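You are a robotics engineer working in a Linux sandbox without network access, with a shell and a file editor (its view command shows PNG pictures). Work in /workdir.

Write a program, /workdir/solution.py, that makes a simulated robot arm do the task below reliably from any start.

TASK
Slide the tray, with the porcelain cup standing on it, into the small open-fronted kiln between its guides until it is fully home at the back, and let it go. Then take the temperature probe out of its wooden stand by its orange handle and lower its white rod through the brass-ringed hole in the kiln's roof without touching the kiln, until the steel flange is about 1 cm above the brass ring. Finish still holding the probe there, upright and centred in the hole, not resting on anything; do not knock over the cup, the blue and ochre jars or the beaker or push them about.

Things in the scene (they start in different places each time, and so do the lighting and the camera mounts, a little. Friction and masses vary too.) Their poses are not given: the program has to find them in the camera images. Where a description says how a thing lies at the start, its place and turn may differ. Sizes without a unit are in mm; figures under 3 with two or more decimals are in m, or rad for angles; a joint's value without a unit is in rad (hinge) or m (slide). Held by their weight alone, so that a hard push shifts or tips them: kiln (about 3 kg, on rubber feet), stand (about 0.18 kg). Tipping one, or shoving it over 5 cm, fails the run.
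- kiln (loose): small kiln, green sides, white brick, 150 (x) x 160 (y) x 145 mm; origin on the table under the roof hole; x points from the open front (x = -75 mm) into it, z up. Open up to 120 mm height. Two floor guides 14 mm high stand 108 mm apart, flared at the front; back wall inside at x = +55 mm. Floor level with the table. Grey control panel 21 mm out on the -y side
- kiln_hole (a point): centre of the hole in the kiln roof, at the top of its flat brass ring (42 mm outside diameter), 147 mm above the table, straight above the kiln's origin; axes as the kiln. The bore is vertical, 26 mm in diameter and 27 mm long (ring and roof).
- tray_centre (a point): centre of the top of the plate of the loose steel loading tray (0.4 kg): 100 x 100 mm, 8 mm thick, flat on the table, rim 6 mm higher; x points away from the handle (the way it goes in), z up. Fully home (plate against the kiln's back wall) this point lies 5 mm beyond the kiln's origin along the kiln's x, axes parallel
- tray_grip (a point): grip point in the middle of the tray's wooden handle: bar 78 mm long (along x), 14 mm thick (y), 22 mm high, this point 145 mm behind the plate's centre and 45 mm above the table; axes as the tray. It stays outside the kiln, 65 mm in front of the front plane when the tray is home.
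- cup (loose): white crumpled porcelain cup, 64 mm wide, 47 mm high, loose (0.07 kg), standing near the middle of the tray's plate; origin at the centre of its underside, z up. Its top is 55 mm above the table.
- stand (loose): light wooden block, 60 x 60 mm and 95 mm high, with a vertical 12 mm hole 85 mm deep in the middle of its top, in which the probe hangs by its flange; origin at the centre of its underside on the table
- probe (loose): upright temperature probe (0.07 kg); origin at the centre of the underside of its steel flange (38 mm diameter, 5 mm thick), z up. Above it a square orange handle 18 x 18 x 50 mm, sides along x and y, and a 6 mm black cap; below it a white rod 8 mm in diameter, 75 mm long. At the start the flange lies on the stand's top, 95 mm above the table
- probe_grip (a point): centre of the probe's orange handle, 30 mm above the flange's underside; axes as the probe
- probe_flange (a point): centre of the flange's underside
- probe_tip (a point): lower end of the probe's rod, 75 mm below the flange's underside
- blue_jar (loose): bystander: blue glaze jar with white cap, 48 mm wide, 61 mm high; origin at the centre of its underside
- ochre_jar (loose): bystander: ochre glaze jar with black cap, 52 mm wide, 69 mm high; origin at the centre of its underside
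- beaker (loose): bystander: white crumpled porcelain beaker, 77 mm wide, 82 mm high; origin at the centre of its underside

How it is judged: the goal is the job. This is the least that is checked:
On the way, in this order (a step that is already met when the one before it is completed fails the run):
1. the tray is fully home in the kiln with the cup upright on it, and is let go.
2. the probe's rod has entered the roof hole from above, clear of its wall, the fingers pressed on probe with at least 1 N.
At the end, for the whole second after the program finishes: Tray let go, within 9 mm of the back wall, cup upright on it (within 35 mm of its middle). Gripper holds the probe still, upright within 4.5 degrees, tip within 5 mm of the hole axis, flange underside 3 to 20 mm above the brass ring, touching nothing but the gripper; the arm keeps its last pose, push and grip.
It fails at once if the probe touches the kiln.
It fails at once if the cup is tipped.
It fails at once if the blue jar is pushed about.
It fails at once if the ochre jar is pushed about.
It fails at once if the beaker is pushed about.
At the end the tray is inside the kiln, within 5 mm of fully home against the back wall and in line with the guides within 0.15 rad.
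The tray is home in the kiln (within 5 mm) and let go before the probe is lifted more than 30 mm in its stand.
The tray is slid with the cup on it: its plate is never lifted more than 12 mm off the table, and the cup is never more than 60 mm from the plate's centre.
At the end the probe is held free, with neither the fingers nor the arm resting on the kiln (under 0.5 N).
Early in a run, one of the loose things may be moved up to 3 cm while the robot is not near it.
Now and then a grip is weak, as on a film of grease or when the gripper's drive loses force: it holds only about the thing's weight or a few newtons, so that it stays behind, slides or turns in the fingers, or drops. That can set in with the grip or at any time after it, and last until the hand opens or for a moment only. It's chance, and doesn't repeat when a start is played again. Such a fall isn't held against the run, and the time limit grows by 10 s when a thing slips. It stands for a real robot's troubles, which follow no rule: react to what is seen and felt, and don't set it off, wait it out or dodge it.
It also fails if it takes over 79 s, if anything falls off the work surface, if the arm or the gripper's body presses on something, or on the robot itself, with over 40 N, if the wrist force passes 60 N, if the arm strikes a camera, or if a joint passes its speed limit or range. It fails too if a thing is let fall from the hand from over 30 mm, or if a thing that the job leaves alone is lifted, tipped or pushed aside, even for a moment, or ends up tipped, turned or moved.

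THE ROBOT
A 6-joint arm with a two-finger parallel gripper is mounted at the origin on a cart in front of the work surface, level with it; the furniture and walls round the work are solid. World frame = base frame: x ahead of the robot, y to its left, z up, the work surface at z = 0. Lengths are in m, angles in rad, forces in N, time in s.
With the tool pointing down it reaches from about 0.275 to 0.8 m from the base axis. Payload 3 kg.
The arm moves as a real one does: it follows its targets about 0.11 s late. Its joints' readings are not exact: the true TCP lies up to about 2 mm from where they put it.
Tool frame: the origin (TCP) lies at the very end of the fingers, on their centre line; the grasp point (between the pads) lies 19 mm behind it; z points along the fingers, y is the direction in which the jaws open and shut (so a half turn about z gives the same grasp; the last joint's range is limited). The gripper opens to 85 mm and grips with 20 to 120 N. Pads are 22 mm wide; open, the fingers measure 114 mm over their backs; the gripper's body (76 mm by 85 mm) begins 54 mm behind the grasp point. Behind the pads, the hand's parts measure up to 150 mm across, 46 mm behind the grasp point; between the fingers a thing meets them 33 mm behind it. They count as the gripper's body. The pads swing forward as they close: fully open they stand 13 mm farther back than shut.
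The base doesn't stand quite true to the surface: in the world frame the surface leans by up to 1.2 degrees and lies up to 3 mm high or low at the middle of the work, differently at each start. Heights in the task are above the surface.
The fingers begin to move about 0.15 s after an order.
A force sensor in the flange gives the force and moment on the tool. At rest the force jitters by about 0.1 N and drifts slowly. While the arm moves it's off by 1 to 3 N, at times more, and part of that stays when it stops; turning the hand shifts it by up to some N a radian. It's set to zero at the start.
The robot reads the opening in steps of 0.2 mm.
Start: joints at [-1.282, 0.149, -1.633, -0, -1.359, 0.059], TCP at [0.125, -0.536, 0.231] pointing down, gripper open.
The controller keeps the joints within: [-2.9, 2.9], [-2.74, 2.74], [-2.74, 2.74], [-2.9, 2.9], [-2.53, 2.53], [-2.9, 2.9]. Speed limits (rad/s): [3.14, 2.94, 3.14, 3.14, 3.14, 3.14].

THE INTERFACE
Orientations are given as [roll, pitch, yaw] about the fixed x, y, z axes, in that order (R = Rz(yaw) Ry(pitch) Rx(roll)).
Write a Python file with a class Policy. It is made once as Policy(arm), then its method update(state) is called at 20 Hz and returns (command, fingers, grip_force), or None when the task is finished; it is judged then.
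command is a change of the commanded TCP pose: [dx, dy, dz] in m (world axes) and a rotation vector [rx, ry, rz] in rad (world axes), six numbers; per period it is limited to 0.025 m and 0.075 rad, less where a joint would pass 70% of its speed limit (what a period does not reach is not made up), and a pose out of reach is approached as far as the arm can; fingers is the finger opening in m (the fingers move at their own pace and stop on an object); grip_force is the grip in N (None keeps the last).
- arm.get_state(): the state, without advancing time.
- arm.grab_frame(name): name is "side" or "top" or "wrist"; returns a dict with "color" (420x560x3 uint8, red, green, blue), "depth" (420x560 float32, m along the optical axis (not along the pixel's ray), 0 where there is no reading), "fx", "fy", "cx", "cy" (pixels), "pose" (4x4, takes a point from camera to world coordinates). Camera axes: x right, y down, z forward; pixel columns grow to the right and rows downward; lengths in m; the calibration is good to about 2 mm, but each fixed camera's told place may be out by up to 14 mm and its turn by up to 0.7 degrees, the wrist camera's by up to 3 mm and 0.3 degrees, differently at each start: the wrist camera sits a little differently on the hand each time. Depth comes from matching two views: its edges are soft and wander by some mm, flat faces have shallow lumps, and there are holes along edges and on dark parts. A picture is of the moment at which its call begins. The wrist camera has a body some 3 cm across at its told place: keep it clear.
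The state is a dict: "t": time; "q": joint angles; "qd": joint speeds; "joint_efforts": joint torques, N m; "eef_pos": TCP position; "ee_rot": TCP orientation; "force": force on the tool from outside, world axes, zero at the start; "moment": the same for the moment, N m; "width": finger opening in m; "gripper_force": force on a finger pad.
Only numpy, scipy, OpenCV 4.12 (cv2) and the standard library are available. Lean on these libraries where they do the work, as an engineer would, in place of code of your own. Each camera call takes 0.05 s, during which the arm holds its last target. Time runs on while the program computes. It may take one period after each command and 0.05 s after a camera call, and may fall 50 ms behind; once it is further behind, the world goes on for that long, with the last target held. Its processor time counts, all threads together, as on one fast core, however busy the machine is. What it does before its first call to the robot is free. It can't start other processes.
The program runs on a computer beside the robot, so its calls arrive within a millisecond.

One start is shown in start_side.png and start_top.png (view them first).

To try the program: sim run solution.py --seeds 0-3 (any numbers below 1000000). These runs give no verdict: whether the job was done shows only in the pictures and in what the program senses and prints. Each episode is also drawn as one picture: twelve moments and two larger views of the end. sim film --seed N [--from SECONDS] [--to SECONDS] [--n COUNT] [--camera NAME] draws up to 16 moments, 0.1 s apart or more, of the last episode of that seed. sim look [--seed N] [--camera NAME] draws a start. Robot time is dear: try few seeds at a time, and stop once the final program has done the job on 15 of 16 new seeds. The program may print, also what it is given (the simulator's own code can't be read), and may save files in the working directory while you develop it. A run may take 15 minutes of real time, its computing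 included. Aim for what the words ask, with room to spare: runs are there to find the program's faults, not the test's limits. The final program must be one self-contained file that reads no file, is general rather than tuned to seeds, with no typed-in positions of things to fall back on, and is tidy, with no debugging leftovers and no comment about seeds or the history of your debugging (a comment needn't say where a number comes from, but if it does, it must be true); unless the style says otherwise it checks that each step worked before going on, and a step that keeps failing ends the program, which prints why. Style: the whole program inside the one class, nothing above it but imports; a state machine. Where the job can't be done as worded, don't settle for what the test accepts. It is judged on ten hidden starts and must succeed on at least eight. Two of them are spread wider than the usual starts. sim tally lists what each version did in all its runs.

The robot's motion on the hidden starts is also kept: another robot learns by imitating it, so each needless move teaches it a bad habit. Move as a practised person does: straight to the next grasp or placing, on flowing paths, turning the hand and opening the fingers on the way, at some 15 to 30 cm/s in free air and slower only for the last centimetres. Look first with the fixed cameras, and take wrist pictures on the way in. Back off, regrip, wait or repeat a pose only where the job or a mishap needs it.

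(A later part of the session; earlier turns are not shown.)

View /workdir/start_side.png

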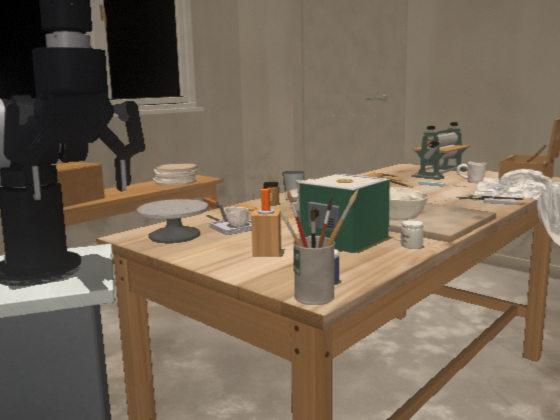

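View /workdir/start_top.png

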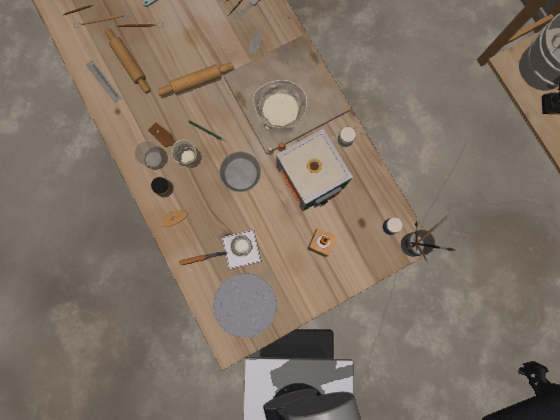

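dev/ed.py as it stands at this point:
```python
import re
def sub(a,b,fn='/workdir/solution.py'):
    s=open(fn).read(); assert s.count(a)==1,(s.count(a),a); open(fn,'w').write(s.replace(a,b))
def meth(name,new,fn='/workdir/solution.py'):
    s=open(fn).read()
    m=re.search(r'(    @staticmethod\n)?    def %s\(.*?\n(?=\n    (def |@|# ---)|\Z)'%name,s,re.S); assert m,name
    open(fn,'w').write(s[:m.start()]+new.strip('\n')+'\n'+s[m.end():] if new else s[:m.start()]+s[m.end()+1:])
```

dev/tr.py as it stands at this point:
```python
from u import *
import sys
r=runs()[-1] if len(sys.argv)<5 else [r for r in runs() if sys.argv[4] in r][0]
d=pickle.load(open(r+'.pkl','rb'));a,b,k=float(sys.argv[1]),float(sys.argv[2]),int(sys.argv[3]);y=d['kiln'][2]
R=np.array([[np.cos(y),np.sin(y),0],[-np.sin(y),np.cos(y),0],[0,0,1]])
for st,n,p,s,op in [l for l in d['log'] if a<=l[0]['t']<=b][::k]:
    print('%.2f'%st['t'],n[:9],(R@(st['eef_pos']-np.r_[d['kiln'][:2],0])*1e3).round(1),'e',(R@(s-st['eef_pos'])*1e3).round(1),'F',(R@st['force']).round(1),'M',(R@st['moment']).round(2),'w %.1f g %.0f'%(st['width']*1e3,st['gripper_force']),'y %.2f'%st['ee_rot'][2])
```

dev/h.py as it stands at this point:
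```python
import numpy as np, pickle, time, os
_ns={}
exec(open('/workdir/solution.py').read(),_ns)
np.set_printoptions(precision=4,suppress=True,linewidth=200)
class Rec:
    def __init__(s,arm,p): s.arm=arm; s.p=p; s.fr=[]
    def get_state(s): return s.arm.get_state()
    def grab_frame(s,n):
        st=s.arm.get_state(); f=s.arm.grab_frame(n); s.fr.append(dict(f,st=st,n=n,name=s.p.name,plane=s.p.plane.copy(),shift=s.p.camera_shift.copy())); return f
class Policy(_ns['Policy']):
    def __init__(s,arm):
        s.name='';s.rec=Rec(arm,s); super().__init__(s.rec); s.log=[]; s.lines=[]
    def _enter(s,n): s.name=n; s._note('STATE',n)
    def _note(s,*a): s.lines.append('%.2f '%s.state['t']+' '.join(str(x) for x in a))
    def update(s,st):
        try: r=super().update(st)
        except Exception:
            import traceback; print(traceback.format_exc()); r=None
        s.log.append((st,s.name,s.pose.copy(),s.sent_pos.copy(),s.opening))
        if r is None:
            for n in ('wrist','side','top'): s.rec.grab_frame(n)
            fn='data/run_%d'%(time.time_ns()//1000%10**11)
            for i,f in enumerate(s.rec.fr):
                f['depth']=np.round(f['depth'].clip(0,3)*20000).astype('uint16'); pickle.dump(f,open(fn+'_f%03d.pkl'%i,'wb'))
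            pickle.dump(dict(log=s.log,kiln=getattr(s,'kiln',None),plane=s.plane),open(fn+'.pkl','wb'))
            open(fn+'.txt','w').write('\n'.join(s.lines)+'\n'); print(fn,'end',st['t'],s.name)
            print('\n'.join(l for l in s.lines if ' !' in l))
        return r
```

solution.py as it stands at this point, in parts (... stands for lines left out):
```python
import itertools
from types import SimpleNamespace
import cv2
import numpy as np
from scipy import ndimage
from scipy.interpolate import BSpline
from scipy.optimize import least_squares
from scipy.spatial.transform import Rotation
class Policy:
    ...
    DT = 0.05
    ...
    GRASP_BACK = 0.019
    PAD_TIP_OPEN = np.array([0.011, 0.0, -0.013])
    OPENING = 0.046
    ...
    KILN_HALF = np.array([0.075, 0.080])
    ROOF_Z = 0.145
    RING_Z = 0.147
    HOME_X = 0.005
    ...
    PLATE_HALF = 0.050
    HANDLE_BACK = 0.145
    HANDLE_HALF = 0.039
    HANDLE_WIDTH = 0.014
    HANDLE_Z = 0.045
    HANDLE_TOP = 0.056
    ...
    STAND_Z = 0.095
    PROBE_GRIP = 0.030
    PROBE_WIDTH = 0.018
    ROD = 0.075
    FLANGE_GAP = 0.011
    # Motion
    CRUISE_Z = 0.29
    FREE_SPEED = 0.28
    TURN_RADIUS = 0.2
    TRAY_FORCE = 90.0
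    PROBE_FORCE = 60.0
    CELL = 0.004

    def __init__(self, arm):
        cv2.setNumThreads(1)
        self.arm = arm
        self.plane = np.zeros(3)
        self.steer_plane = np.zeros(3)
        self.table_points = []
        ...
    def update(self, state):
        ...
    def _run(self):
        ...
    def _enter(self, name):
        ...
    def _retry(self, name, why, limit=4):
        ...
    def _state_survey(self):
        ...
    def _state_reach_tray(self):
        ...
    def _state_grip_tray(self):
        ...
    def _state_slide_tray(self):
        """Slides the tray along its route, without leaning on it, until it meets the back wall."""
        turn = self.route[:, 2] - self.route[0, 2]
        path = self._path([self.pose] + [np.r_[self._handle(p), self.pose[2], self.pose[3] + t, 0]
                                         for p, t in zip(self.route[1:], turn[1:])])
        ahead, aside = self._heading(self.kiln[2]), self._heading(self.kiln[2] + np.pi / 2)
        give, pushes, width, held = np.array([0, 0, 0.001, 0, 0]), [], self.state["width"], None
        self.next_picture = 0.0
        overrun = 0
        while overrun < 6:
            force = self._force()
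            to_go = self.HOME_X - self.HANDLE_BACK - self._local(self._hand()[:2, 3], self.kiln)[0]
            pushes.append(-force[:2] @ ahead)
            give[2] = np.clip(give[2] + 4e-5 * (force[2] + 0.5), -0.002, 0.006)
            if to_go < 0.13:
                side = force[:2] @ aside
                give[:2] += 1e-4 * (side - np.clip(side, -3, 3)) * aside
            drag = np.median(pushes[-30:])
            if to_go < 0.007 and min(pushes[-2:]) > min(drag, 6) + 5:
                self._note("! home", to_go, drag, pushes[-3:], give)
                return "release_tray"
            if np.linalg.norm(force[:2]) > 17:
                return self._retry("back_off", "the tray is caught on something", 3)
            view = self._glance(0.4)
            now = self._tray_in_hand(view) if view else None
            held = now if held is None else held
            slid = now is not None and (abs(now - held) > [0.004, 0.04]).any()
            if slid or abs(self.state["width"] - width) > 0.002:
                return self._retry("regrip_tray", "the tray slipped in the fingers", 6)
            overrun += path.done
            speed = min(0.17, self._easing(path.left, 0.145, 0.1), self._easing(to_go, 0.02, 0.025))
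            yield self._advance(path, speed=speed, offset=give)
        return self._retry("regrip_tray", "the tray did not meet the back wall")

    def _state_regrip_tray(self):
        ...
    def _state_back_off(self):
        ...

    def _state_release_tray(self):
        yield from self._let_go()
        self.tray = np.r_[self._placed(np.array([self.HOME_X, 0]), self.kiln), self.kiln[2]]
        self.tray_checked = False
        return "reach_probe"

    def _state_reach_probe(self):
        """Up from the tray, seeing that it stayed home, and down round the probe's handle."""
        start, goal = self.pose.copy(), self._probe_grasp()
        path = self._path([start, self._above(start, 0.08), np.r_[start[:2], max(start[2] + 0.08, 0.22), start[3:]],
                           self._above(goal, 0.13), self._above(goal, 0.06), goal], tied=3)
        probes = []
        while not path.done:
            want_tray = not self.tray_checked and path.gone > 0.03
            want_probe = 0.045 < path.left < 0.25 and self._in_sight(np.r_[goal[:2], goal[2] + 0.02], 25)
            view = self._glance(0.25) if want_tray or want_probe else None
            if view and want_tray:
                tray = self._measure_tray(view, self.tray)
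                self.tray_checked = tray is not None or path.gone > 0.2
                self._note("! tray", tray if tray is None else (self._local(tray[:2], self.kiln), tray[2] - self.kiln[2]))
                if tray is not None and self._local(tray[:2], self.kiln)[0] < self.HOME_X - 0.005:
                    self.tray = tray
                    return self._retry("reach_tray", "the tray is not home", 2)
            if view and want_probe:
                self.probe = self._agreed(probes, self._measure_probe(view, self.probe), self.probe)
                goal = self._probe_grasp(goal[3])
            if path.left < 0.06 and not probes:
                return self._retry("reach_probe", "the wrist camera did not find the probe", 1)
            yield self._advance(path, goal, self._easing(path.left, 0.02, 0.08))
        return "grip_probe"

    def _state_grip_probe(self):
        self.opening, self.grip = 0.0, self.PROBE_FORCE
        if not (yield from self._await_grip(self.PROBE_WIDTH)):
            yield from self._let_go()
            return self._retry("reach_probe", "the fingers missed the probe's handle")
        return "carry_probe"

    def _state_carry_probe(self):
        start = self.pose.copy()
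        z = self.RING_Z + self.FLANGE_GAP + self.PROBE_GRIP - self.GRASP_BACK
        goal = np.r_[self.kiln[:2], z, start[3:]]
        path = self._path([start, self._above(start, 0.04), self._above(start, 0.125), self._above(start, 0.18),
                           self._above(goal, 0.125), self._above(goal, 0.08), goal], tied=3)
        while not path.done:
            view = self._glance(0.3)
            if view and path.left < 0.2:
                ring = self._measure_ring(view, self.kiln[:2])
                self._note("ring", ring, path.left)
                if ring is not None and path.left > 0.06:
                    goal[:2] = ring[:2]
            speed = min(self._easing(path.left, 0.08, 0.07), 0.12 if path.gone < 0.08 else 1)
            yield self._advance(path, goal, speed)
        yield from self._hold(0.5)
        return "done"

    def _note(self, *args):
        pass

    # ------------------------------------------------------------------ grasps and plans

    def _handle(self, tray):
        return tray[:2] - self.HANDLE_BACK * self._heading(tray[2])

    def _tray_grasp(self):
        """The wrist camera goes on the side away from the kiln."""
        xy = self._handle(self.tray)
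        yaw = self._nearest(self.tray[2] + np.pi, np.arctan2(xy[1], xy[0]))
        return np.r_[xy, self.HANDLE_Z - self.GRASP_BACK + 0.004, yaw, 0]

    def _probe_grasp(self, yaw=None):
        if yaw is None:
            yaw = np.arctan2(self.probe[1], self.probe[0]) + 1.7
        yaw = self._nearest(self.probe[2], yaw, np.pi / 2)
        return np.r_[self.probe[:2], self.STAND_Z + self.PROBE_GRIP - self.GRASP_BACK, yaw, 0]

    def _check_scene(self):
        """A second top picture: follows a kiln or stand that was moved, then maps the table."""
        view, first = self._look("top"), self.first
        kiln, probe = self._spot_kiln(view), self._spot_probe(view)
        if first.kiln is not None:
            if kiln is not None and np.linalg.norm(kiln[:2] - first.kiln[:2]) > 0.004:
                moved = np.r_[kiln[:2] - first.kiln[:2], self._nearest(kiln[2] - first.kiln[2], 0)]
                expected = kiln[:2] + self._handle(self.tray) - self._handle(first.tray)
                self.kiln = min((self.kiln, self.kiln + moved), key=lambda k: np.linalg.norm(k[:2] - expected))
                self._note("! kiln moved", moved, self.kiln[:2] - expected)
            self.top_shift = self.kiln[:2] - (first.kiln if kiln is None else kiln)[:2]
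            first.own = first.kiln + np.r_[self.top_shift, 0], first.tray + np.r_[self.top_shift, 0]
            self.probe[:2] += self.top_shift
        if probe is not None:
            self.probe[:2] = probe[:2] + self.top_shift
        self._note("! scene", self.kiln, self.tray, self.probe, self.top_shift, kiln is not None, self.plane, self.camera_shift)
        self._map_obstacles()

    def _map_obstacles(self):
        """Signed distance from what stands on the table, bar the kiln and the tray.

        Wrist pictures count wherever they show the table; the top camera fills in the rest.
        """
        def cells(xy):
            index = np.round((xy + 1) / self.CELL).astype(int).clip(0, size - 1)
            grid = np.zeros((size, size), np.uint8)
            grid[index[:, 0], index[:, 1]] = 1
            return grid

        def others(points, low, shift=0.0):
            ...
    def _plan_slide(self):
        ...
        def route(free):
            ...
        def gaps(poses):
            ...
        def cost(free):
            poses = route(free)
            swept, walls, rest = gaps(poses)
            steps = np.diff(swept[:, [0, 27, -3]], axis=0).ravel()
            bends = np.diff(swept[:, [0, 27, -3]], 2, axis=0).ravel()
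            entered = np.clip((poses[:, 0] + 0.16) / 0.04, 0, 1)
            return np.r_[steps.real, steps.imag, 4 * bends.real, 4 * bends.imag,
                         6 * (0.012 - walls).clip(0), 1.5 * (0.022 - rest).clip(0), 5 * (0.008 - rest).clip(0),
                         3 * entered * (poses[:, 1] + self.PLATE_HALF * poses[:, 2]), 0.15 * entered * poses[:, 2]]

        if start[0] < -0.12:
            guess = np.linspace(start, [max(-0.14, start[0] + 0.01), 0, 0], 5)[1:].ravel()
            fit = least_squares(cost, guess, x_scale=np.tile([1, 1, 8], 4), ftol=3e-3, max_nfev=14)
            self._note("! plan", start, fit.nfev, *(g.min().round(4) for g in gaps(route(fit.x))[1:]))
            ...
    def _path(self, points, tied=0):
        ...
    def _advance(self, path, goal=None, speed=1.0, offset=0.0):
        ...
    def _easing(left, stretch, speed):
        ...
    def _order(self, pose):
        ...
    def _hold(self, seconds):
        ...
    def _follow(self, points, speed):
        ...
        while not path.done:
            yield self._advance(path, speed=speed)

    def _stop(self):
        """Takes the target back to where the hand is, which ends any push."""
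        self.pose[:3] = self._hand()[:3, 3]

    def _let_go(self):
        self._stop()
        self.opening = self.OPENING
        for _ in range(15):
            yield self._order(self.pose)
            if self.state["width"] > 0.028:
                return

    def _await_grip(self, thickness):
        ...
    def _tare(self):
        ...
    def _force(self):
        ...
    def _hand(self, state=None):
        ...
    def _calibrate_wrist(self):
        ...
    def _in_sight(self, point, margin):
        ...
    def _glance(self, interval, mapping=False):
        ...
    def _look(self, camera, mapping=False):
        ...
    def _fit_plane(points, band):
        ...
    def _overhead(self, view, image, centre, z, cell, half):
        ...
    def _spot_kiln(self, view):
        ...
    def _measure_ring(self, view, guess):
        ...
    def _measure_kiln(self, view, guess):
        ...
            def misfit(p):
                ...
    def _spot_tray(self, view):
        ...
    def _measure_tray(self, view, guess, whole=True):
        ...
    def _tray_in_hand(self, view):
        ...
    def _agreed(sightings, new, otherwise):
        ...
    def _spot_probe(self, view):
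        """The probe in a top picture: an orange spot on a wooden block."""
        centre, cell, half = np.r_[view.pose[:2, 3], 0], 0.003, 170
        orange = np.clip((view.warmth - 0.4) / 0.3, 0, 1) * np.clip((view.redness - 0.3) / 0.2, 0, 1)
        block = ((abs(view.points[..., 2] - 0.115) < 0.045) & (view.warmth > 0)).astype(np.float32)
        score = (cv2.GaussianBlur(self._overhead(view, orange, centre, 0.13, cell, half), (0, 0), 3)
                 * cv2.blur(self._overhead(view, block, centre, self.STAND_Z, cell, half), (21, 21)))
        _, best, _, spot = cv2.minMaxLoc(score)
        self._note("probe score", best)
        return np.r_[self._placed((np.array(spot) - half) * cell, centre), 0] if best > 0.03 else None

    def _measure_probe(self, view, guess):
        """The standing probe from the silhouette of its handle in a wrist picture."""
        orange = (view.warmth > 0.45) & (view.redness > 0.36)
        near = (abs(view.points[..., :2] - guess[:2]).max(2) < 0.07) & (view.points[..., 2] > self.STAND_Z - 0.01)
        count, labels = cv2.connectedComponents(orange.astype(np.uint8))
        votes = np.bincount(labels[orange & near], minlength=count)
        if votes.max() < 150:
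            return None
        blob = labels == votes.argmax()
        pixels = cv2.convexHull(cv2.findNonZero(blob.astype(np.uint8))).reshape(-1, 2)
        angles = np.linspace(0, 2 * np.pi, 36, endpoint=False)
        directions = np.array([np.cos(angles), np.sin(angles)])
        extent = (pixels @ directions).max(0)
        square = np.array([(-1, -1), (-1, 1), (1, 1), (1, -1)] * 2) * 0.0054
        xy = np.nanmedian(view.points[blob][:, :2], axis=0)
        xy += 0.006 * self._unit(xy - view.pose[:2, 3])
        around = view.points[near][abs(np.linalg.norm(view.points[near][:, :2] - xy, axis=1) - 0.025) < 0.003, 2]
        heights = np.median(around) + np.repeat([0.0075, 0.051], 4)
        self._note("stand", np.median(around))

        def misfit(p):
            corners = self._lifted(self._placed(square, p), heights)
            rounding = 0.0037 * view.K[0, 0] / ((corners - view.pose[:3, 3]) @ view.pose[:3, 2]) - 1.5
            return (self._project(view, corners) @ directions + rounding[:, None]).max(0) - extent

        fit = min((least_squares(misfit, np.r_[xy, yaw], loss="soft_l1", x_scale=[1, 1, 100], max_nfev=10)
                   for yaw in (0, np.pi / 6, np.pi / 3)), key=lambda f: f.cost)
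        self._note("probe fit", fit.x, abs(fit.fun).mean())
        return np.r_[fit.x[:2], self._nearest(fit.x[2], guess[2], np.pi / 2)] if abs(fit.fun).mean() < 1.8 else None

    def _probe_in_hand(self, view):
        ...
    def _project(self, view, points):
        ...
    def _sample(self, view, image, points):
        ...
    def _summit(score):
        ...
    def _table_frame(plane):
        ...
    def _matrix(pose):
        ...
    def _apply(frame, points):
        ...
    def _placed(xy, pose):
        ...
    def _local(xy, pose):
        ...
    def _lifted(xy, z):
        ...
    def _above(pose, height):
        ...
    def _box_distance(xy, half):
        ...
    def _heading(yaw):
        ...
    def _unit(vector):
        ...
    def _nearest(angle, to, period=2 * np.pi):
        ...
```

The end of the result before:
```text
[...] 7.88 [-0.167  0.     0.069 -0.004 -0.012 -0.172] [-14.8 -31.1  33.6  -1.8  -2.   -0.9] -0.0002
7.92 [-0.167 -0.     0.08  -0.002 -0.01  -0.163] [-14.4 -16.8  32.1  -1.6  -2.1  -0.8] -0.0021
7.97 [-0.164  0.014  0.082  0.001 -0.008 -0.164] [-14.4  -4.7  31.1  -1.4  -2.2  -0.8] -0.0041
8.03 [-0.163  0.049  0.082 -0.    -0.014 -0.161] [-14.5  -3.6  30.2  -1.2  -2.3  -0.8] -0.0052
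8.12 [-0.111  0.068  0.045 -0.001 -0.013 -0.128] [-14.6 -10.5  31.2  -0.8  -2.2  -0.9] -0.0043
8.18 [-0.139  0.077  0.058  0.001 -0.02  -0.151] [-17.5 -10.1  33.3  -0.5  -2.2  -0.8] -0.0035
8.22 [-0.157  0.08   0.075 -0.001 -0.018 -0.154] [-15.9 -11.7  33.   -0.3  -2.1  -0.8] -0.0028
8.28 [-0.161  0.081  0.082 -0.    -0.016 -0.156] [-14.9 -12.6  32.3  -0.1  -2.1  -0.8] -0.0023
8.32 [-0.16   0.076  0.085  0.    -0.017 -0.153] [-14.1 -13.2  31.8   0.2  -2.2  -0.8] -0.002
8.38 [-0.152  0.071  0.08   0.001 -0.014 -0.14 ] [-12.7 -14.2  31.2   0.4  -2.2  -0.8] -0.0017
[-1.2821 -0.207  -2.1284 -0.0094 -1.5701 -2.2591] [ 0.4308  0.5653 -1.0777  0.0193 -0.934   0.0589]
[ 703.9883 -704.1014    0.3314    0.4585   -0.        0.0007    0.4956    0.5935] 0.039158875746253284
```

```bash
cd /workdir/dev; cat > e1.py <<'E'
from ed import *
sub("give, pushes, width, held = np.array([0, 0, 0.001, 0, 0]), [], self.state[\"width\"], None","give, pushes, width, held = np.zeros(5), [], self.state[\"width\"], None\n        height = self._hand()[2, 3]")
sub("            give[2] = np.clip(give[2] + 4e-5 * (force[2] + 0.5), -0.002, 0.006)\n",
"""            lifted = max(self._hand()[2, 3] - height - 0.001, 0)
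            give[2] = np.clip(give[2] + 4e-5 * (force[2] - np.clip(force[2], 0, 5)) - 0.25 * lifted, -0.003, 0.0025)
""")
sub("self._easing(to_go, 0.02, 0.025)","self._easing(to_go, 0.018, 0.022)")
sub("if slid or abs(self.state[\"width\"] - width) > 0.002:","if slid or abs(self.state[\"width\"] - width) > 0.002 or self._grip_is_weak():")
sub("""return self._retry("regrip_tray", "the tray slipped in the fingers", 6)""","""self._note("! slip", now, held, width, self.state["width"], self.state["gripper_force"])
                return self._retry("regrip_tray", "the grip on the tray gave way", 6)""")
meth('_state_reach_probe','''
    def _state_reach_probe(self):
        """Up from the tray, seeing that it stayed home, and down round the probe's handle."""
        start, goal = self.pose.copy(), self._probe_grasp()
        clear = max(start[2] + 0.02, 0.22)
        path = self._path([start, np.r_[start[:2], (start[2] + clear) / 2, start[3:]], np.r_[start[:2], clear, start[3:]],
                           self._above(goal, 0.13), self._above(goal, 0.06), goal], tied=3)
        probes = []
        while not path.done:
            want_tray = not self.tray_checked and path.gone > 0.03
            want_probe = 0.035 < path.left < 0.25 and self._in_sight(self.probe[[0, 1, 3]] + [0, 0, 0.04], 20)
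            view = self._glance(0.25) if want_tray or want_probe else None
            if view and want_tray:
                tray = self._measure_tray(view, self.tray)
                self.tray_checked = tray is not None or path.gone > 0.2
                self._note("! tray", tray if tray is None else (self._local(tray[:2], self.kiln), tray[2] - self.kiln[2]))
                if tray is not None and self._local(tray[:2], self.kiln)[0] < self.HOME_X - 0.004:
                    self.tray = tray
                    return self._retry("reach_tray", "the tray is not home", 2)
            if view and want_probe:
                self.probe = self._agreed(probes, self._measure_probe(view, self.probe), self.probe)
                goal = self._probe_grasp(goal[3])
            if path.left < 0.07 and not probes:
                return self._retry("find_probe", "the probe is not where it was", 2)
            yield self._advance(path, goal, self._easing(path.left, 0.02, 0.08))
        self._note("! probe", self.probe, len(probes))
        return "grip_probe"
''')
meth('_state_grip_probe','''
    def _state_grip_probe(self):
        self.opening, self.grip = 0.0, self.PROBE_FORCE
        gripped = yield from self._await_grip(self.PROBE_WIDTH)
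        self.held = self._probe_in_hand(self._look("wrist")) if gripped else None
        if self.held is None:
            return self._retry("regrip_probe", "the fingers missed the probe's handle")
        self.sightings, self.steady_since = [self.held], self.state["t"]
        self._note("! held", self.held * [1e3, 1e3, 1e3, 57.3])
        self.rings, self.ring = [], np.r_[self.kiln[:2], self.RING_Z]
        return "hold_probe" if np.linalg.norm(self.probe[:2] - self.ring[:2]) < 0.015 else "lift_probe"
''')
meth('_state_carry_probe','''
    def _state_lift_probe(self):
        """Draws the rod straight out of the stand: the first part of one path into the kiln."""
        start, goal = self.pose.copy(), self._insertion()
        self.path = self._path([start, self._above(start, 0.04), self._above(start, 0.125), self._above(start, 0.175),
                                self._above(goal, 0.125), self._above(goal, 0.08), goal], tied=3)
        while self.path.gone < self.ROD - 0.005:
            trouble = self._watch_probe(self._glance(0.2))
            if trouble or self._grip_is_weak():
                return self._retry("set_probe_down", "the grip on the probe gave way", 6)
            yield self._advance(self.path, speed=0.13)
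        return "carry_probe"

    def _state_carry_probe(self):
        """Over to the kiln; goes on down only with the probe steady and its tip over the hole."""
        path, waited = self.path, 0.0
        while True:
            if self._watch_probe(self._glance(0.2)) == "lost":
                return self._retry("find_probe", "the probe fell out of the fingers")
            speed = self._easing(path.left, 0.085, 0.08)
            if path.left < self.ROD + 0.008:
                tip = self._held_point(self.ROD)
                if self.rings and np.linalg.norm(tip[:2] - self.ring[:2]) < 0.005 and self._steady(0.35):
                    self._note("! gate", tip - self.ring, waited, len(self.rings))
                    return "insert_probe"
                speed, waited = 0.0, waited + self.DT
                if waited > 4:
                    return self._retry("done", "the probe will not line up with the hole", 0)
            yield self._advance(path, self._insertion(), speed)

    def _state_insert_probe(self):
        while not self.path.done:
            if self._watch_probe(self._glance(0.2)) == "lost":
                return self._retry("find_probe", "the probe fell out of the fingers")
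            yield self._advance(self.path, self._insertion(), self._easing(self.path.left, 0.01, 0.05).clip(0, 0.08))
        return "hold_probe"

    def _state_hold_probe(self):
        """Ends once the probe is seen to hang still, upright and centred above the ring."""
        yield from self._hold(0.15)
        for _ in range(120):
            view = self._glance(0.15)
            if self._watch_probe(view) == "lost":
                return self._retry("find_probe", "the probe fell out of the fingers")
            off = self._held_point(self.ROD)[:2] - self.ring[:2]
            gap = self._held_point(0)[2] - self.ring[2]
            placed = np.linalg.norm(off) < 0.0025 and abs(gap - self.FLANGE_GAP) < 0.003
            if view and placed and self._steady(0.6) and abs(self.state["qd"]).max() < 0.01:
                self._note("! end", off, gap, self.held * [1e3, 1e3, 1e3, 57.3], self.state["gripper_force"])
                return "done"
            step = self._insertion() - self.pose
            yield self._order(self.pose if placed else self.pose + step.clip(-1, 1) * [0.4, 0.4, 0.4, 0, 0.4])
        return self._retry("done", "the probe does not stay in place", 0)

    def _state_set_probe_down(self):
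        """Lowers a slipping probe back on to its stand."""
        held = self._probe_in_hand(self._look("wrist"))
        if held is not None:
            self.held = held
            low = np.r_[self.pose[:2], self._hand()[2, 3] - (self._held_point(0)[2] - self.probe[3]), self.pose[3:]]
            self._stop()
            yield from self._follow([self.pose, (self.pose + low) / 2, low], 0.12)
            yield from self._hold(0.1)
        return "regrip_probe"

    def _state_regrip_probe(self):
        """Opens the hand and takes the standing probe afresh."""
        yield from self._let_go(0.04)
        probe = self._measure_probe(self._look("wrist"), self.probe)
        if probe is None or np.linalg.norm(probe[:2] - self.pose[:2]) > 0.012:
            return "reach_probe"
        self.probe = probe
        goal = self._probe_grasp(self.pose[3])
        yield from self._follow([self.pose, (self.pose + goal) / 2, goal], 0.1)
        return "grip_probe"

    def _state_find_probe(self):
        yield from self._let_go()
        yield from self._hold(1.0)
        return "done"
''')
meth('_note','''
    def _note(self, *args):
        pass

    # ------------------------------------------------------------------ the held probe

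    def _watch_probe(self, view):
        """Follows the probe in the fingers and the ring below. Returns 'lost', 'slipped' or None."""
        if self.state["width"] < 0.012:
            return "lost"
        if view is None:
            return None
        if self._in_sight(self.ring, 40) and self._held_point(0)[2] > self.RING_Z + 0.045:
            self.ring = self._agreed(self.rings, self._measure_ring(view, self.ring[:2]), self.ring)
        held = self._probe_in_hand(view)
        self._note("held", held if held is None else held * [1e3, 1e3, 1e3, 57.3], self.state["gripper_force"], self.ring)
        if held is None:
            self.steady_since = self.state["t"]
            return "slipped"
        slipped = (abs(held - self.held) > [0.0025, 0.0025, 0.0015, 0.035]).any()
        if slipped:
            self._note("! probe slipped", held * [1e3, 1e3, 1e3, 57.3], self.state["gripper_force"])
            self.sightings, self.steady_since, self.grip = [], self.state["t"], self.FULL_FORCE
        self.sightings = self.sightings[-7:] + [held]
        self.held = np.mean(self.sightings, axis=0)
        return "slipped" if slipped else None

    def _steady(self, seconds):
        return self.state["t"] - self.steady_since > seconds

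    def _grip_is_weak(self):
        return self.state["gripper_force"] < 0.3 * self.grip

    def _held_point(self, below_flange):
        """Where a point on the held probe's axis is now."""
        tilt = self.held[3]
        return self._apply(self._hand(), self.held[:3] + below_flange * np.array([np.sin(tilt), 0, np.cos(tilt)]))

    def _insertion(self):
        """The hand pose that has the held probe upright in the hole."""
        pose = np.r_[0, 0, 0, self.pose[3], self.held[3]]
        pose[:3] = self.ring + [0, 0, self.FLANGE_GAP] - self._matrix(pose)[:3, :3] @ self.held[:3]
        return pose
''')
sub("    PROBE_FORCE = 60.0\n","    PROBE_FORCE = 60.0\n    FULL_FORCE = 120.0\n")
sub("def _let_go(self):","def _let_go(self, width=0.028):");sub('self.state["width"] > 0.028','self.state["width"] > width')
meth('_probe_grasp','''
    def _probe_grasp(self, yaw=None):
        """Square to the handle, with the least turn that leaves the last joint well within its range."""
        if yaw is None:
            yaw = min(self.pose[3], np.arctan2(self.probe[1], self.probe[0]) + 1.8)
        yaw = self._nearest(self.probe[2], yaw, np.pi / 2)
        return np.r_[self.probe[:2], self.probe[3] + self.PROBE_GRIP - self.GRASP_BACK, yaw, 0]
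''')
sub("return np.r_[self._placed((np.array(spot) - half) * cell, centre), 0] if","return np.r_[self._placed((np.array(spot) - half) * cell, centre), 0, self.STAND_Z] if")
sub("(view.points[..., 2] > self.STAND_Z - 0.01)","(abs(view.points[..., 2] - guess[3] - 0.025) < 0.035)")
sub('''        around = view.points[near][abs(np.linalg.norm(view.points[near][:, :2] - xy, axis=1) - 0.025) < 0.003, 2]
        heights = np.median(around) + np.repeat([0.0075, 0.051], 4)
        self._note("stand", np.median(around))
''','''        around = view.points[near & (view.points[..., 2] < guess[3] + 0.012)]
        around = around[abs(np.linalg.norm(around[:, :2] - xy, axis=1) - 0.025) < 0.003, 2]
        if len(around) < 20:
            return None
        heights = np.median(around) + np.repeat([0.0075, 0.051], 4)
''')
sub("return np.r_[fit.x[:2], self._nearest(fit.x[2], guess[2], np.pi / 2)] if abs(fit.fun).mean() < 1.8 else None",
"""if abs(fit.fun).mean() > 1.8:
            return None
        return np.r_[fit.x[:2], self._nearest(fit.x[2], guess[2], np.pi / 2), np.median(around)]""")
sub("xy = np.nanmedian(view.points[blob][:, :2], axis=0)","xy = np.median(view.points[blob & near][:, :2], axis=0)")
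sub("*(g.min().round(4) for g in gaps(route(fit.x))[1:])","*(g[4:].min().round(4) for g in gaps(route(fit.x))[1:])")
sub("pushes[-3:], give","np.array(pushes[-3:]), give")
E
python3 e1.py; python3 - <<'E'
from ed import *
sub("""            print('\\n'.join(l for l in s.lines if ' !' in l))""","""            print('\\n'.join(l for l in s.lines if ' !' in l))
            L=[l for l in s.log if l[1]=='slide_tray']
            if L:
                z=np.array([l[0]['eef_pos'][2]-(l[0]['eef_pos'][0]-.5)*s.plane[0]-l[0]['eef_pos'][1]*s.plane[1] for l in L]);print('lift %.1f Fz max %.0f'%((z-z[0]).max()*1e3,max(l[0]['force'][2] for l in L)))
            print('min g',{n:round(min(l[0]['gripper_force'] for l in s.log if l[1]==n)) for n in set(l[1] for l in s.log) if n[:4] in ('slid','lift','carr','inse','hold')})""",'h.py')
E
cd ..; sim run dev/h.py --seeds 4-7
```

```text
seed 4: ran (20.02 s, 0.07 s of it while the program computed)
  peaks (forces smoothed over 0.04 s; joint_speed as a share of its limit): {'wrist_N': 17.0, 'joint_speed': 0.28}
  printed:
    12.8 s: the grip on the probe gave way; trying again.
    data/run_16472548108 end 18.5167 hold_probe
    5.32 ! kiln moved [ 0.0181 -0.009   0.004 ] [0.0027 0.0045]
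    5.32 ! scene [ 0.6554 -0.1625  5.1187] [ 0.5205  0.07   -1.6273] [ 0.4056 -0.1507  0.      0.095 ] [ 0.0116 -0.0012] True [-0.0162 -0.0047  0.0038] [0.0023 0.0002 0.0002]
    5.42 ! plan [-0.267  -0.032  -0.4628] 4 0.0118 0.0213
    9.02 ! home -0.00501520587969817 0.6749004928270859 [ 0.7595 10.7225 10.298 ] [0.     0.     0.0006 0.     0.    ]
    9.62 ! tray (array([0.0073, 0.0012]), np.float64(0.005204039878019984))
    12.17 ! probe [ 0.4055 -0.1573 -0.0782  0.0938] 3
    12.62 ! held [ 1.088   0.0692 11.5503  0.0229]
    14.02 ! held [ 1.164   0.1282 11.1951  0.2624]
    16.97 ! gate [0.0016 0.0004 0.0317] 0.0 3
    18.52 ! end [0.0003 0.    ] 0.011718295808246348 [ 1.1377  0.1094 11.1528  0.1632] 58.59377145767212
    lift 1.3 Fz max 17
    min g {'lift_probe': 58, 'insert_probe': 59, 'slide_tray': 88, 'carry_probe': 59, 'hold_probe': 59}
seed 5: ran (18.47 s, 0.12 s of it while the program computed)
  peaks (forces smoothed over 0.04 s; joint_speed as a share of its limit): {'wrist_N': 16.9, 'joint_speed': 0.29}
  printed:
    data/run_16465237611 end 16.9167 hold_probe
    5.37 ! kiln moved [-0.026   0.0122 -0.0043] [0.0025 0.0029]
    5.37 ! scene [ 0.6501 -0.1517  5.153 ] [ 0.5492  0.0765 -1.9336] [ 0.4493 -0.1499  0.      0.095 ] [0.0029 0.0017] True [-0.0027  0.018  -0.005 ] [ 0.0007 -0.0004  0.0015]
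    5.47 ! plan [-0.2494  0.0061 -0.8034] 6 0.0117 0.0255
    9.17 ! home -0.001995093966090933 1.0011081896470835 [ 1.7107  8.0757 12.3422] [ 0.      0.     -0.0005  0.      0.    ]
    9.77 ! tray (array([0.0067, 0.0012]), np.float64(0.009252313188345518))
    12.22 ! probe [ 0.4489 -0.1561  0.1446  0.0953] 3
    12.67 ! held [ 2.0936  0.3495 11.3789 -0.0751]
    15.37 ! gate [ 0.0017 -0.0025  0.0347] 0.0 3
    16.92 ! end [0.0001 0.0007] 0.011489907089529378 [ 1.8584  0.2931 11.8294 -0.3675] 58.561116456985474
    lift 0.9 Fz max 17
    min g {'lift_probe': 58, 'carry_probe': 59, 'insert_probe': 59, 'hold_probe': 59, 'slide_tray': 88}
seed 6: ran (19.92 s, 0.12 s of it while the program computed)
  peaks (forces smoothed over 0.04 s; joint_speed as a share of its limit): {'wrist_N': 15.25, 'joint_speed': 0.29}
  printed:
    data/run_16471473095 end 18.4167 hold_probe
    5.92 ! kiln moved [ 0.0236 -0.0026  0.0041] [-0.005   0.0014]
    5.92 ! scene [ 0.6629 -0.1506  5.2082] [ 0.4947  0.2188 -1.4492] [ 0.4119 -0.112   0.      0.095 ] [-0.0017  0.0058] True [-0.0189  0.0029  0.0009] [ 0.0028 -0.0006  0.0049]
    6.02 ! plan [-0.4049  0.0278 -0.3742] 3 0.0118 0.0236
    10.42 ! home -0.0037949373963107047 0.5492397866945826 [ 1.2202 10.3159 15.0051] [ 0.      0.     -0.0024  0.      0.    ]
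    11.02 ! tray (array([0.0075, 0.001 ]), np.float64(0.0014485270706803277))
    13.52 ! probe [ 0.4127 -0.1124  0.3164  0.0946] 3
    13.97 ! held [ 0.7127  0.1864 11.8444 -0.4995]
    16.92 ! gate [ 0.001  -0.0033  0.0324] 0.0 3
    18.42 ! end [0.0003 0.0007] 0.011686661453958413 [ 0.6453  0.207  11.9116 -0.5554] 58.605802059173584
    lift 0.0 Fz max 11
    min g {'insert_probe': 59, 'carry_probe': 59, 'slide_tray': 33, 'hold_probe': 59, 'lift_probe': 58}
seed 7: ran (18.71 s, 0.16 s of it while the program computed)
  peaks (forces smoothed over 0.04 s; joint_speed as a share of its limit): {'wrist_N': 15.48, 'joint_speed': 0.31}
  printed:
    data/run_16469750892 end 17.2083 hold_probe
    5.46 ! kiln moved [-0.0141 -0.0074 -0.001 ] [-0.004  -0.0004]
    5.46 ! scene [ 0.6746 -0.0456  5.1549] [ 0.5689  0.086  -1.6868] [ 0.4655 -0.1137  0.      0.095 ] [-0.0059 -0.0004] True [ 0.0065  0.0148 -0.0023] [0.003  0.0011 0.0034]
    5.56 ! plan [-0.1642 -0.0392 -0.5585] 11 0.0109 0.009
    9.21 ! home -0.0012135344513131419 -0.058495818508181995 [ 1.0049  7.9033 13.4622] [ 0.      0.     -0.0011  0.      0.    ]
    9.81 ! tray (array([0.0069, 0.0007]), np.float64(-0.0005889182167901907))
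    12.41 ! probe [ 0.4642 -0.1147  0.3441  0.0946] 3
    12.86 ! held [ 1.7888  0.139  12.0606 -0.2151]
    15.66 ! gate [ 0.0024 -0.001   0.0333] 0.0 3
    17.21 ! end [ 0.0001 -0.0002] 0.011655819880908469 [ 1.7584  0.1488 12.1135 -0.1935] 58.6166650056839
    lift 0.7 Fz max 16
    min g {'insert_probe': 59, 'lift_probe': 58, 'slide_tray': 88, 'hold_probe': 59, 'carry_probe': 59}
seed 4 drawn, picture: /workdir/pics/film_22_4.png
seed 5 drawn, picture: /workdir/pics/film_22_5.png
seed 6 drawn, picture: /workdir/pics/film_22_6.png
seed 7 drawn, picture: /workdir/pics/film_22_7.png
4 run
```

```bash
cd /workdir/dev; awk '$1>12.1 && $1<14.5' ../data/run_16472548108.txt; python3 tr.py 12.3 14.3 1 16472548108; python3 tr.py 6 10.6 3 16471473095
```

View /workdir/pics/film_22_7.png

```text
12.17 ! probe [ 0.4055 -0.1573 -0.0782  0.0938] 3
12.17 STATE grip_probe
12.62 ! held [ 1.088   0.0692 11.5503  0.0229]
12.62 STATE lift_probe
12.62 held [ 1.315   0.138  12.1476  0.4614] 59.417404532432556 [ 0.6554 -0.1625  0.147 ]
12.82 held [ 1.3182  0.0625 12.0043  0.4281] 12.340488284826279 [ 0.6554 -0.1625  0.147 ]
12.82 STATE set_probe_down
13.07 STATE regrip_probe
13.42 probe fit [ 0.405  -0.1572 -0.0817] 0.3254785970603405
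13.57 STATE grip_probe
14.02 ! held [ 1.164   0.1282 11.1951  0.2624]
14.02 STATE lift_probe
14.02 held [ 0.9808  0.1497 11.0527 -0.0589] 59.22120273113251 [ 0.6554 -0.1625  0.147 ]
14.22 held [ 1.0653  0.1008 11.1111  0.0568] 58.40102434158325 [ 0.6554 -0.1625  0.147 ]
14.42 held [ 1.3235  0.0887 10.8824  0.4323] 58.60461473464966 [ 0.6554 -0.1625  0.147 ]
12.32 grip_prob [-102.7 -226.   111.9] e [-0.7  0.2 -1. ] F [-0.7  6.2  0.4] M [ 0.21 -0.    0.08] w 45.9 g 0 y 1.49
12.37 grip_prob [-102.6 -225.9  111.9] e [-0.7  0.1 -1. ] F [-0.4  6.6  0.8] M [0.21 0.   0.07] w 40.2 g 0 y 1.49
12.42 grip_prob [-102.6 -225.9  111.9] e [-0.8  0.1 -1. ] F [-0.8  6.2  0.5] M [0.22 0.02 0.08] w 32.7 g 0 y 1.49
12.47 grip_prob [-102.6 -225.9  111.9] e [-0.8  0.1 -1. ] F [-0.8  6.3  0.5] M [0.2  0.01 0.08] w 25.3 g 0 y 1.49
12.52 grip_prob [-102.6 -225.9  111.9] e [-0.8  0.1 -1. ] F [-1.2  6.4  2.2] M [0.33 0.01 0.08] w 17.9 g 8 y 1.49
12.57 grip_prob [-102.5 -225.8  112. ] e [-0.9 -0.1 -1.1] F [-1.   5.5  8.4] M [0.16 0.05 0.07] w 17.3 g 59 y 1.49
12.62 lift_prob [-102.5 -225.8  112. ] e [-0.9 -0.   0.4] F [-1.3  5.7  8.4] M [0.18 0.08 0.06] w 17.3 g 59 y 1.49
12.77 lift_prob [-102.5 -225.8  111.9] e [-0.9  0.   3.5] F [-0.1  6.1  3.1] M [ 0.22 -0.1   0.07] w 17.3 g 59 y 1.49
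12.82 set_probe [-102.5 -225.8  111.9] e [-0.8  0.   0.1] F [-0.6  6.2 -0.1] M [0.19 0.01 0.08] w 17.9 g 12 y 1.49
12.97 set_probe [-103.2 -226.7  111.9] e [-0.1  0.9  0.1] F [-0.2  5.7  1.1] M [ 0.24 -0.03  0.06] w 17.9 g 8 y 1.49
13.02 set_probe [-103.3 -226.8  111.9] e [-0.   1.   0.1] F [-0.3  6.1  1.1] M [ 0.24 -0.04  0.07] w 17.9 g 8 y 1.49
13.07 regrip_pr [-103.3 -226.8  111.9] e [0. 0. 0.] F [0.3 6.  1. ] M [ 0.25 -0.05  0.06] w 17.9 g 8 y 1.49
13.12 regrip_pr [-103.3 -226.8  111.9] e [0. 0. 0.] F [0.1 6.  1.3] M [ 0.25 -0.04  0.07] w 17.9 g 8 y 1.49
13.17 regrip_pr [-103.3 -226.8  111.9] e [0. 0. 0.] F [-0.1  5.9  1.1] M [ 0.25 -0.05  0.07] w 17.9 g 8 y 1.49
13.22 regrip_pr [-103.3 -226.8  111.9] e [0. 0. 0.] F [0. 6. 1.] M [ 0.25 -0.04  0.07] w 17.9 g 8 y 1.49
13.27 regrip_pr [-103.3 -226.8  111.9] e [0. 0. 0.] F [-0.2  5.7  1. ] M [ 0.19 -0.01  0.07] w 23.8 g 0 y 1.49
13.32 regrip_pr [-103.3 -226.8  111.9] e [0. 0. 0.] F [-0.4  6.1  1. ] M [ 0.18 -0.    0.06] w 31.2 g 0 y 1.49
13.37 regrip_pr [-103.3 -226.8  111.9] e [0. 0. 0.] F [-0.4  6.   0.7] M [ 0.2  -0.    0.07] w 38.7 g 0 y 1.49
13.42 regrip_pr [-103.3 -226.8  111.9] e [-0.3  0.5 -1.3] F [-0.4  6.   0.6] M [ 0.2  -0.01  0.06] w 45.2 g 0 y 1.49
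13.52 regrip_pr [-103.4 -226.8  112. ] e [-0.3  0.6 -1.4] F [-0.1  6.   0.6] M [0.19 0.01 0.06] w 45.9 g 0 y 1.49
13.57 grip_prob [-103.6 -227.1  111.8] e [-0.1  0.9 -1.2] F [-0.2  6.1  0.3] M [0.19 0.   0.08] w 45.9 g 0 y 1.49
13.62 grip_prob [-103.5 -227.   111.4] e [-0.1  0.8 -0.8] F [-0.4  6.   0.6] M [0.21 0.   0.07] w 45.9 g 0 y 1.49
13.67 grip_prob [-103.4 -226.8  111.2] e [-0.3  0.6 -0.6] F [-0.9  6.4  0.7] M [0.21 0.02 0.07] w 45.9 g 0 y 1.49
13.72 grip_prob [-103.3 -226.8  111.2] e [-0.4  0.6 -0.6] F [-0.9  6.2  0.4] M [0.21 0.02 0.07] w 45.9 g 0 y 1.49
13.77 grip_prob [-103.3 -226.7  111.2] e [-0.4  0.5 -0.6] F [-0.8  6.1  0. ] M [0.2  0.02 0.07] w 40.2 g 0 y 1.49
13.82 grip_prob [-103.3 -226.7  111.2] e [-0.4  0.5 -0.6] F [-0.6  6.4 -0. ] M [0.2  0.01 0.07] w 32.7 g 0 y 1.49
13.87 grip_prob [-103.2 -226.7  111.2] e [-0.4  0.4 -0.6] F [-0.5  6.6 -0.1] M [0.2  0.03 0.07] w 25.3 g 0 y 1.49
13.92 grip_prob [-103.2 -226.6  111.2] e [-0.5  0.4 -0.6] F [-1.5  5.6  1.6] M [0.2  0.06 0.07] w 17.9 g 8 y 1.49
13.97 grip_prob [-103.2 -226.6  111.2] e [-0.5  0.4 -0.6] F [-1.6  5.9  7.6] M [0.1  0.14 0.07] w 17.3 g 59 y 1.49
14.02 lift_prob [-103.2 -226.6  111.2] e [-0.5  0.4  0.8] F [-1.4  5.8  7.6] M [0.11 0.14 0.08] w 17.3 g 59 y 1.49
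14.17 lift_prob [-103.2 -226.6  111.2] e [-0.5  0.5  3.9] F [-1.5  5.8  7.7] M [0.1  0.15 0.06] w 17.3 g 59 y 1.49
14.22 lift_prob [-103.2 -226.6  111.3] e [-0.5  0.6 11.6] F [-1.   6.2 -1.1] M [0.2  0.03 0.07] w 17.3 g 58 y 1.49
6.02 grip_tray [-539.3   81.4   33.4] e [-0.3 -0.1 -1. ] F [ 3.2 -5.2  0. ] M [-0.15 -0.09 -0.21] w 45.9 g 0 y 1.69
6.17 grip_tray [-539.4   81.5   33.4] e [-0.2 -0.3 -1. ] F [ 3.  -4.8  0. ] M [-0.14 -0.11 -0.2 ] w 25.3 g 0 y 1.69
6.32 slide_tra [-539.4   81.5   33.5] e [ 1.2 -0.8 -1.1] F [ 2.1 -4.9  3.5] M [-0.22 -0.06 -0.24] w 12.5 g 88 y 1.69
6.52 slide_tra [-539.2   80.4   32.3] e [13.7 -3.5  0. ] F [ 1.2 -4.6  3.1] M [ 0.04  0.13 -0.22] w 13.2 g 47 y 1.70
6.67 slide_tra [-529.6   74.5   28.4] e [27.1 -4.6  4.1] F [-0.3 -4.3 10.6] M [ 0.   -0.35 -0.23] w 12.5 g 89 y 1.72
6.87 slide_tra [-503.5   66.8   29.1] e [28.9 -5.5  3.5] F [ 0.8 -4.1  6.6] M [ 0.14 -0.09 -0.2 ] w 12.5 g 89 y 1.76
7.02 slide_tra [-479.7   59.5   29.1] e [29.2 -5.6  3.6] F [ 1.  -5.1  6.9] M [ 0.17 -0.19 -0.19] w 12.5 g 89 y 1.79
7.22 slide_tra [-450.1   50.5   29.2] e [27.5 -5.   3.4] F [ 1.1 -4.8  5.4] M [ 0.15 -0.05 -0.23] w 12.5 g 89 y 1.83
7.37 slide_tra [-428.3   44.2   29.1] e [29.7 -5.8  3.5] F [ 1.7 -4.9  6.1] M [ 0.21 -0.13 -0.18] w 12.5 g 89 y 1.86
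7.52 slide_tra [-404.2   37.1   29.1] e [33.8 -7.   3.3] F [ 2.5 -4.4  4.5] M [ 0.25 -0.09 -0.15] w 12.5 g 89 y 1.89
7.72 slide_tra [-376.7   29.3   29. ] e [30.5 -6.   3.3] F [ 2.  -4.4  6.3] M [ 0.26 -0.08 -0.15] w 12.5 g 89 y 1.93
7.87 slide_tra [-352.6   22.6   28.9] e [30.6 -5.8  3.3] F [ 1.9 -5.1  6.8] M [ 0.25 -0.1  -0.16] w 12.5 g 89 y 1.96
8.07 slide_tra [-324.4   15.4   28.9] e [31.1 -5.3  3.2] F [ 1.2 -4.7  5.4] M [ 0.27  0.01 -0.13] w 12.5 g 89 y 1.99
8.22 slide_tra [-300.5    9.2   28.9] e [29.5 -3.4  3. ] F [ 2.6 -4.3  5.1] M [ 0.21 -0.08 -0.17] w 12.5 g 89 y 2.02
8.42 slide_tra [-274.3    2.8   29.5] e [21.3  0.2  2.2] F [ 1.5 -4.4  0.4] M [-0.    0.25 -0.2 ] w 12.5 g 88 y 2.04
8.57 slide_tra [-256.9    2.4   30.2] e [18.7 -1.1  1. ] F [ 2.9 -3.9 -3.8] M [-0.04  0.51 -0.17] w 12.5 g 88 y 2.05
8.72 slide_tra [-239.7    0.9   30.5] e [19.  -0.5 -0.1] F [ 3.9 -4.5 -4.2] M [-0.11  0.46 -0.21] w 12.5 g 88 y 2.06
8.92 slide_tra [-221.4    0.2   30.5] e [15.6  0.2 -0.8] F [ 3.4 -4.9 -4.9] M [-0.16  0.57 -0.22] w 12.5 g 88 y 2.07
9.07 slide_tra [-205.7    0.4   30.2] e [14.9 -0.  -1.2] F [ 4.  -4.3 -4.6] M [-0.12  0.55 -0.22] w 12.5 g 88 y 2.07
9.27 slide_tra [-188.1    0.1   29.2] e [14.9  0.2 -1. ] F [ 4.3 -4.8 -5.2] M [-0.11  0.57 -0.24] w 12.5 g 88 y 2.07
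9.42 slide_tra [-173.3    0.5   28.8] e [15.1 -0.1 -1.4] F [ 4.3 -4.2 -5.1] M [-0.11  0.44 -0.22] w 12.5 g 88 y 2.07
9.62 slide_tra [-154.6    0.5   27.9] e [ 6.7 -0.1 -1. ] F [ 3.9 -4.8 -1.7] M [-0.06  0.32 -0.23] w 12.5 g 88 y 2.07
9.77 slide_tra [-147.5    0.4   27.7] e [ 2.9 -0.1 -1. ] F [ 3.6 -4.8 -1.2] M [-0.06  0.24 -0.21] w 12.5 g 88 y 2.07
9.92 slide_tra [-144.3    0.4   27.5] e [ 3.5 -0.1 -0.9] F [ 2.  -4.9 -0.3] M [-0.06  0.29 -0.2 ] w 12.5 g 89 y 2.07
10.12 slide_tra [-140.7    0.5   27.4] e [ 3.2 -0.2 -0.9] F [ 2.1 -4.7  1.4] M [-0.01  0.25 -0.18] w 12.5 g 89 y 2.07
10.27 slide_tra [-137.3    0.5   27.3] e [ 3.1 -0.2 -0.8] F [ 2.9 -4.3  0.8] M [-0.03  0.2  -0.21] w 12.5 g 89 y 2.07
10.47 release_t [-135.5    0.7   27.3] e [-0.4 -0.1 -0. ] F [-9.2 -3.2  5.5] M [ 0.33  2.19 -0.43] w 12.5 g 89 y 2.07
```

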